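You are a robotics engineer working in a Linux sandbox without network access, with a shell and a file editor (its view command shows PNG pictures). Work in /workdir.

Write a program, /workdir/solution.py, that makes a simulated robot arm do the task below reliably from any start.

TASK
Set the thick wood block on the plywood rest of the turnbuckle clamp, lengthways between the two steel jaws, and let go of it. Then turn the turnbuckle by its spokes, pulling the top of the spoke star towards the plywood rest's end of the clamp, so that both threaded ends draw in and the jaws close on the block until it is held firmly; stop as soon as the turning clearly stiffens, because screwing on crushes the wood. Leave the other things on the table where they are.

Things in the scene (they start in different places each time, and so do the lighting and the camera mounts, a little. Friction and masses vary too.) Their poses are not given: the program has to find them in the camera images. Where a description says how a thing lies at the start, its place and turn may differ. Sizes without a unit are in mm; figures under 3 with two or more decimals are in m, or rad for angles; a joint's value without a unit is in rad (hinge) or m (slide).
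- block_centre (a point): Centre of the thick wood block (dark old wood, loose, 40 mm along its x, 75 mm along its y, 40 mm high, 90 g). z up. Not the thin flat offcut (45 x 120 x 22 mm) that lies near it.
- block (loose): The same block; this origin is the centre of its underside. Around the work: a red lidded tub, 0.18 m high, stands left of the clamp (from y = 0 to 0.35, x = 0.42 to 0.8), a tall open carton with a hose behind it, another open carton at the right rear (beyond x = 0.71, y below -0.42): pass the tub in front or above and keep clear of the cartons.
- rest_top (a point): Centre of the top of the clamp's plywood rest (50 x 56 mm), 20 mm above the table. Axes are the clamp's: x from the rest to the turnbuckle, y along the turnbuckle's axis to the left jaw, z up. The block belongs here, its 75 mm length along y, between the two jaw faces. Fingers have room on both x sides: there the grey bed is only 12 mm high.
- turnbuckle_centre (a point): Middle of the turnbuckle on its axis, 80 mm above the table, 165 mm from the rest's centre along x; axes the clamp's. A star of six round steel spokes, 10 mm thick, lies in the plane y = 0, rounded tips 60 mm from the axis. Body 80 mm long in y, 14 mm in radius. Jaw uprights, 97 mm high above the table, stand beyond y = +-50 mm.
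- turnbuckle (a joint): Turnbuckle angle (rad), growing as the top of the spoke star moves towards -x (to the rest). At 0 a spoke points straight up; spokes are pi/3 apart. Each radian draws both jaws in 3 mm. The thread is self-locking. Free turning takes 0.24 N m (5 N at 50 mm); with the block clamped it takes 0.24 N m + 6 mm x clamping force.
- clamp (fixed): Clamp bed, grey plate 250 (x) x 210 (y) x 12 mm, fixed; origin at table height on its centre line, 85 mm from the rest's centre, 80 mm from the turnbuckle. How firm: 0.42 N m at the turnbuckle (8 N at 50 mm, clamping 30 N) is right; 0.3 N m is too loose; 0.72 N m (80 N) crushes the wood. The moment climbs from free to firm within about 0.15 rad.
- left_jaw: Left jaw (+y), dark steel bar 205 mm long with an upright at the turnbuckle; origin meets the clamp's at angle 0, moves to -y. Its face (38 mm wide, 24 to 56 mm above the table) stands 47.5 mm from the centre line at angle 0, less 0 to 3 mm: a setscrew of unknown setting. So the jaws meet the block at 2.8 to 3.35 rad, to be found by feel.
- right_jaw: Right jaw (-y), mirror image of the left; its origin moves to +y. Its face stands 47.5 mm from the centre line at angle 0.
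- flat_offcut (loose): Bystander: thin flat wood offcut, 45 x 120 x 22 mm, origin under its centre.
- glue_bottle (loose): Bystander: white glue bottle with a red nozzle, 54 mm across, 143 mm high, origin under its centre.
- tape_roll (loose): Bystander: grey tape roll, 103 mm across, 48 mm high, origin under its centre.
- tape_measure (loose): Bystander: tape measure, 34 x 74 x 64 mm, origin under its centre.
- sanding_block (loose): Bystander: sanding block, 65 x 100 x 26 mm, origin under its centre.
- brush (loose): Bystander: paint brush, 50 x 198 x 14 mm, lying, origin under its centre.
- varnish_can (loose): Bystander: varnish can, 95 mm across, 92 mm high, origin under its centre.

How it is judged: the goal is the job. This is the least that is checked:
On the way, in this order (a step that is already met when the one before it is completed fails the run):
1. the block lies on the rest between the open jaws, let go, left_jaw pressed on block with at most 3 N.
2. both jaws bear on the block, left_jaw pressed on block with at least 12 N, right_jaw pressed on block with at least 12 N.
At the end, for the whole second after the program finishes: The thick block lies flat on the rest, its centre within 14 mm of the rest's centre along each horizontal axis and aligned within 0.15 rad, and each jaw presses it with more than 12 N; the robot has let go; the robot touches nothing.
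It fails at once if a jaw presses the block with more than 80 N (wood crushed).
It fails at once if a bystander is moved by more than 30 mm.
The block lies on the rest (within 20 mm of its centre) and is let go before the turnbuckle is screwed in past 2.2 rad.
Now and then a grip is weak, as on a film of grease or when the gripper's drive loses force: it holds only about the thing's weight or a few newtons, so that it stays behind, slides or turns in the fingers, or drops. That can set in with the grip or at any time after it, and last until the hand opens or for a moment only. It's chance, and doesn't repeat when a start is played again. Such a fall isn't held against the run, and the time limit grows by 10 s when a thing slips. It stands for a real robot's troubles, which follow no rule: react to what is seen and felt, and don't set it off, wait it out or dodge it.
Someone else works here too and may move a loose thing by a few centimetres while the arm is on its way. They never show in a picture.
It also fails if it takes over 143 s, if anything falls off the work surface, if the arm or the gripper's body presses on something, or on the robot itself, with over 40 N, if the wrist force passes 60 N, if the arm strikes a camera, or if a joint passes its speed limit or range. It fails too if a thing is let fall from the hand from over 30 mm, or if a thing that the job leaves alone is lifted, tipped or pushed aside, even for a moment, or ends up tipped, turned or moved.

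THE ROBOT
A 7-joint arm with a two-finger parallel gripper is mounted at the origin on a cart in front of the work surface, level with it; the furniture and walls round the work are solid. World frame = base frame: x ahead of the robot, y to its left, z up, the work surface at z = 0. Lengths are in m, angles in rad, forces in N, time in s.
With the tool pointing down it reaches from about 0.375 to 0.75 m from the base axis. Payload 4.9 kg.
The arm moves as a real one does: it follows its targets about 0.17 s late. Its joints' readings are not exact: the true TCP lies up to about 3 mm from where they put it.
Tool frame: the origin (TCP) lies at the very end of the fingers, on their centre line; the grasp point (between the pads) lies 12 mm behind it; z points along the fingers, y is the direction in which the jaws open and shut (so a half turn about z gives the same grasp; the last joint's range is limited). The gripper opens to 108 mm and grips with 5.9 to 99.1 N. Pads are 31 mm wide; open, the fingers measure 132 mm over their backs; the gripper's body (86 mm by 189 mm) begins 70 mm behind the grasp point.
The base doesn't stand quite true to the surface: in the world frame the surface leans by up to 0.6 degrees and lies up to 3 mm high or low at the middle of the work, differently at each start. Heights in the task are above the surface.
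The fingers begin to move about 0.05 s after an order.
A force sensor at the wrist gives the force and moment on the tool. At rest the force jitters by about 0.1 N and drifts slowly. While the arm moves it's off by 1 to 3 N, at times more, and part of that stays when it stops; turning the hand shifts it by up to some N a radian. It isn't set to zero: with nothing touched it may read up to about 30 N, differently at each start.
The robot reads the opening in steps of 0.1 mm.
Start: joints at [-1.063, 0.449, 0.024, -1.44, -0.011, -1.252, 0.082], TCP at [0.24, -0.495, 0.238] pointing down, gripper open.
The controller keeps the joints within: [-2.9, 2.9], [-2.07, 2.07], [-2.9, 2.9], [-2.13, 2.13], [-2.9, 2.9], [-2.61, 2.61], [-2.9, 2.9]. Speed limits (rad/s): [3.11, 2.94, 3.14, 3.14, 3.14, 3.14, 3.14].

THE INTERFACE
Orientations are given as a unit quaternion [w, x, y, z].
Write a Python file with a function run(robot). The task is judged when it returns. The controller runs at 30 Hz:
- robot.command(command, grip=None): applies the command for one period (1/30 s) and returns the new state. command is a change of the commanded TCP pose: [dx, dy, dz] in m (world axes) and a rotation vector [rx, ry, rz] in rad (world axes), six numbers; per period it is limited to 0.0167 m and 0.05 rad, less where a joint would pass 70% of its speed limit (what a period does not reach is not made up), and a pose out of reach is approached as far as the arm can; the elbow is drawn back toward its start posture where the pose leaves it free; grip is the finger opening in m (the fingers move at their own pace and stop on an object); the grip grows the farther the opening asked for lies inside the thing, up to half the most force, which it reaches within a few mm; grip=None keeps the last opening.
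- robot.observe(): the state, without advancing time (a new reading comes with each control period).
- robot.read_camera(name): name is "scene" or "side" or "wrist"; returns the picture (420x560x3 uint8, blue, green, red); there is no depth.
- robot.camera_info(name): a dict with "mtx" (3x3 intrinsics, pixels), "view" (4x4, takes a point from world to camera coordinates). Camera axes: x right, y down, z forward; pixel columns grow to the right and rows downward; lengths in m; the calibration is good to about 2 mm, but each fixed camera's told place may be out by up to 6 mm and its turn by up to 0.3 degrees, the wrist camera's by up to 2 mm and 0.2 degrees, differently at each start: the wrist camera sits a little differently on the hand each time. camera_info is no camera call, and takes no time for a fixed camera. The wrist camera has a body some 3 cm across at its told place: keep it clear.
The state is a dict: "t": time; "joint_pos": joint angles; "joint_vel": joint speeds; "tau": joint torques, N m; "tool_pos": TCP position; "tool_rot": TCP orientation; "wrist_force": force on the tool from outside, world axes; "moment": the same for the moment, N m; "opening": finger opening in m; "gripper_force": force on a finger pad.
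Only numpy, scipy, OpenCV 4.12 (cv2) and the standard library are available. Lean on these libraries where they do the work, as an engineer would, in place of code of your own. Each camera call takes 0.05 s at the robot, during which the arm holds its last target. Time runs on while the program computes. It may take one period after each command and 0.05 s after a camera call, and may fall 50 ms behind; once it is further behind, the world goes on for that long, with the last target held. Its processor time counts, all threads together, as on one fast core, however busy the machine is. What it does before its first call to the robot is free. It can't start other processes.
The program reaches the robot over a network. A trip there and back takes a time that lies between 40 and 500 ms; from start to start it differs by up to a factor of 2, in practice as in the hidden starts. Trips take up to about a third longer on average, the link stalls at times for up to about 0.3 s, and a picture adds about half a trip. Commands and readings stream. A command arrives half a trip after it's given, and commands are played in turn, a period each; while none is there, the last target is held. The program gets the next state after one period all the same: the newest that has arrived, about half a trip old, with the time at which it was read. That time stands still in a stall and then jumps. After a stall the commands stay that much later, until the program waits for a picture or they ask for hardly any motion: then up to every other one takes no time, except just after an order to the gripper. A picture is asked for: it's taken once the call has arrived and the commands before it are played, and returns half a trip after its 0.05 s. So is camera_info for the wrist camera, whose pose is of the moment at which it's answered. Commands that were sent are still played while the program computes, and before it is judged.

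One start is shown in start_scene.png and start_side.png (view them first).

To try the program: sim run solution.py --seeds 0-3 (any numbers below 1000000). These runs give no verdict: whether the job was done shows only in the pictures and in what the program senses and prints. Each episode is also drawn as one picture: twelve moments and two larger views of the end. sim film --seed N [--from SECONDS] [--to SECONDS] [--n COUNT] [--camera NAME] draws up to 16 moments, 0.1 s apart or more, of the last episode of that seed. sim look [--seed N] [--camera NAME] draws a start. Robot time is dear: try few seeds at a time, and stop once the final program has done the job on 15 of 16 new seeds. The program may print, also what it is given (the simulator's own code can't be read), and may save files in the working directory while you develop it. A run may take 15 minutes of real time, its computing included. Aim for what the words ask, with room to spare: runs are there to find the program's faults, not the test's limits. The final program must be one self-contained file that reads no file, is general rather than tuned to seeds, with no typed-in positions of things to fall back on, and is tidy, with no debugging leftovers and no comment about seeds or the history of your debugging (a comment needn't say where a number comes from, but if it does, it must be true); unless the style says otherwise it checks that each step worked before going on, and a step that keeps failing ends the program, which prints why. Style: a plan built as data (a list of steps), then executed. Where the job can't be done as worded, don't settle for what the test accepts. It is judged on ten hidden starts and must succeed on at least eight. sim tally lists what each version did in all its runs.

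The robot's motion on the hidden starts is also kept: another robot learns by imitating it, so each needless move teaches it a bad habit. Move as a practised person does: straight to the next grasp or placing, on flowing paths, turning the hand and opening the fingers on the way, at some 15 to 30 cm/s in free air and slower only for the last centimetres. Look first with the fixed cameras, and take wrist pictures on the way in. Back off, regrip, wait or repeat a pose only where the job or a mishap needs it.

View /workdir/start_scene.png

View /workdir/start_side.png

```bash
cd /workdir; ls -la; sim --help; nproc; python3 -V
```

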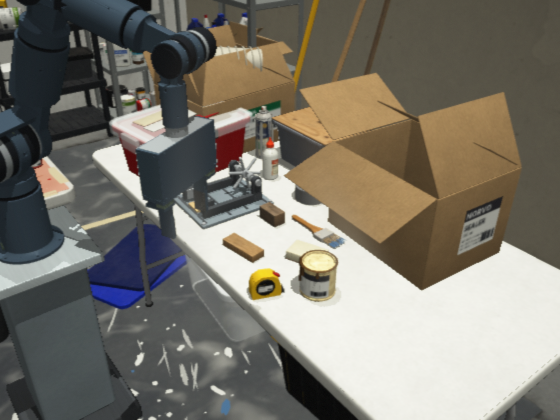

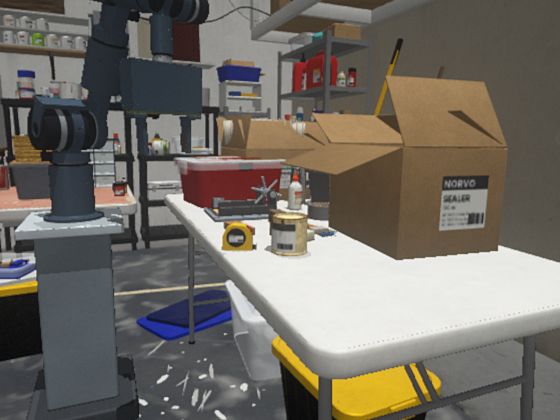

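```text
total 636
drwxr-xr-x  3 agent agent   4096 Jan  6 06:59 .
drwxr-xr-x 23 root  root    4096 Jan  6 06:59 ..
drwxr-xr-x  2 agent agent   4096 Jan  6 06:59 pics
-rw-r--r--  1 agent agent 296037 Jan  1  1970 start_scene.png
-rw-r--r--  1 agent agent 336832 Jan  1  1970 start_side.png
usage: sim [-h] {run,look,film,tally} ...

positional arguments:
  {run,look,film,tally}

options:
  -h, --help            show this help message and exit
4
Python 3.13.15
```

```bash
cd /workdir; for c in run look film tally; do sim $c --help; done; ls pics; sim look --seed 1; sim look --seed 2 --camera wrist; ls pics
```

```text
usage: sim run [-h] [--seeds SEEDS] [--film] program

positional arguments:
  program

options:
  -h, --help     show this help message and exit
  --seeds SEEDS
  --film
usage: sim look [-h] [--seed SEED] [--camera CAMERA]

options:
  -h, --help       show this help message and exit
  --seed SEED
  --camera CAMERA
usage: sim film [-h] [--seed SEED] [--from START] [--to STOP] [--n N]
                [--camera CAMERA]

options:
  -h, --help       show this help message and exit
  --seed SEED
  --from START
  --to STOP
  --n N
  --camera CAMERA
usage: sim tally [-h] [program]

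positional arguments:
  program

options:
  -h, --help  show this help message and exit
picture: /workdir/pics/look_1.png
picture: /workdir/pics/look_2.png
look_1.png
look_2.png
```

View /workdir/pics/look_1.png

View /workdir/pics/look_2.png

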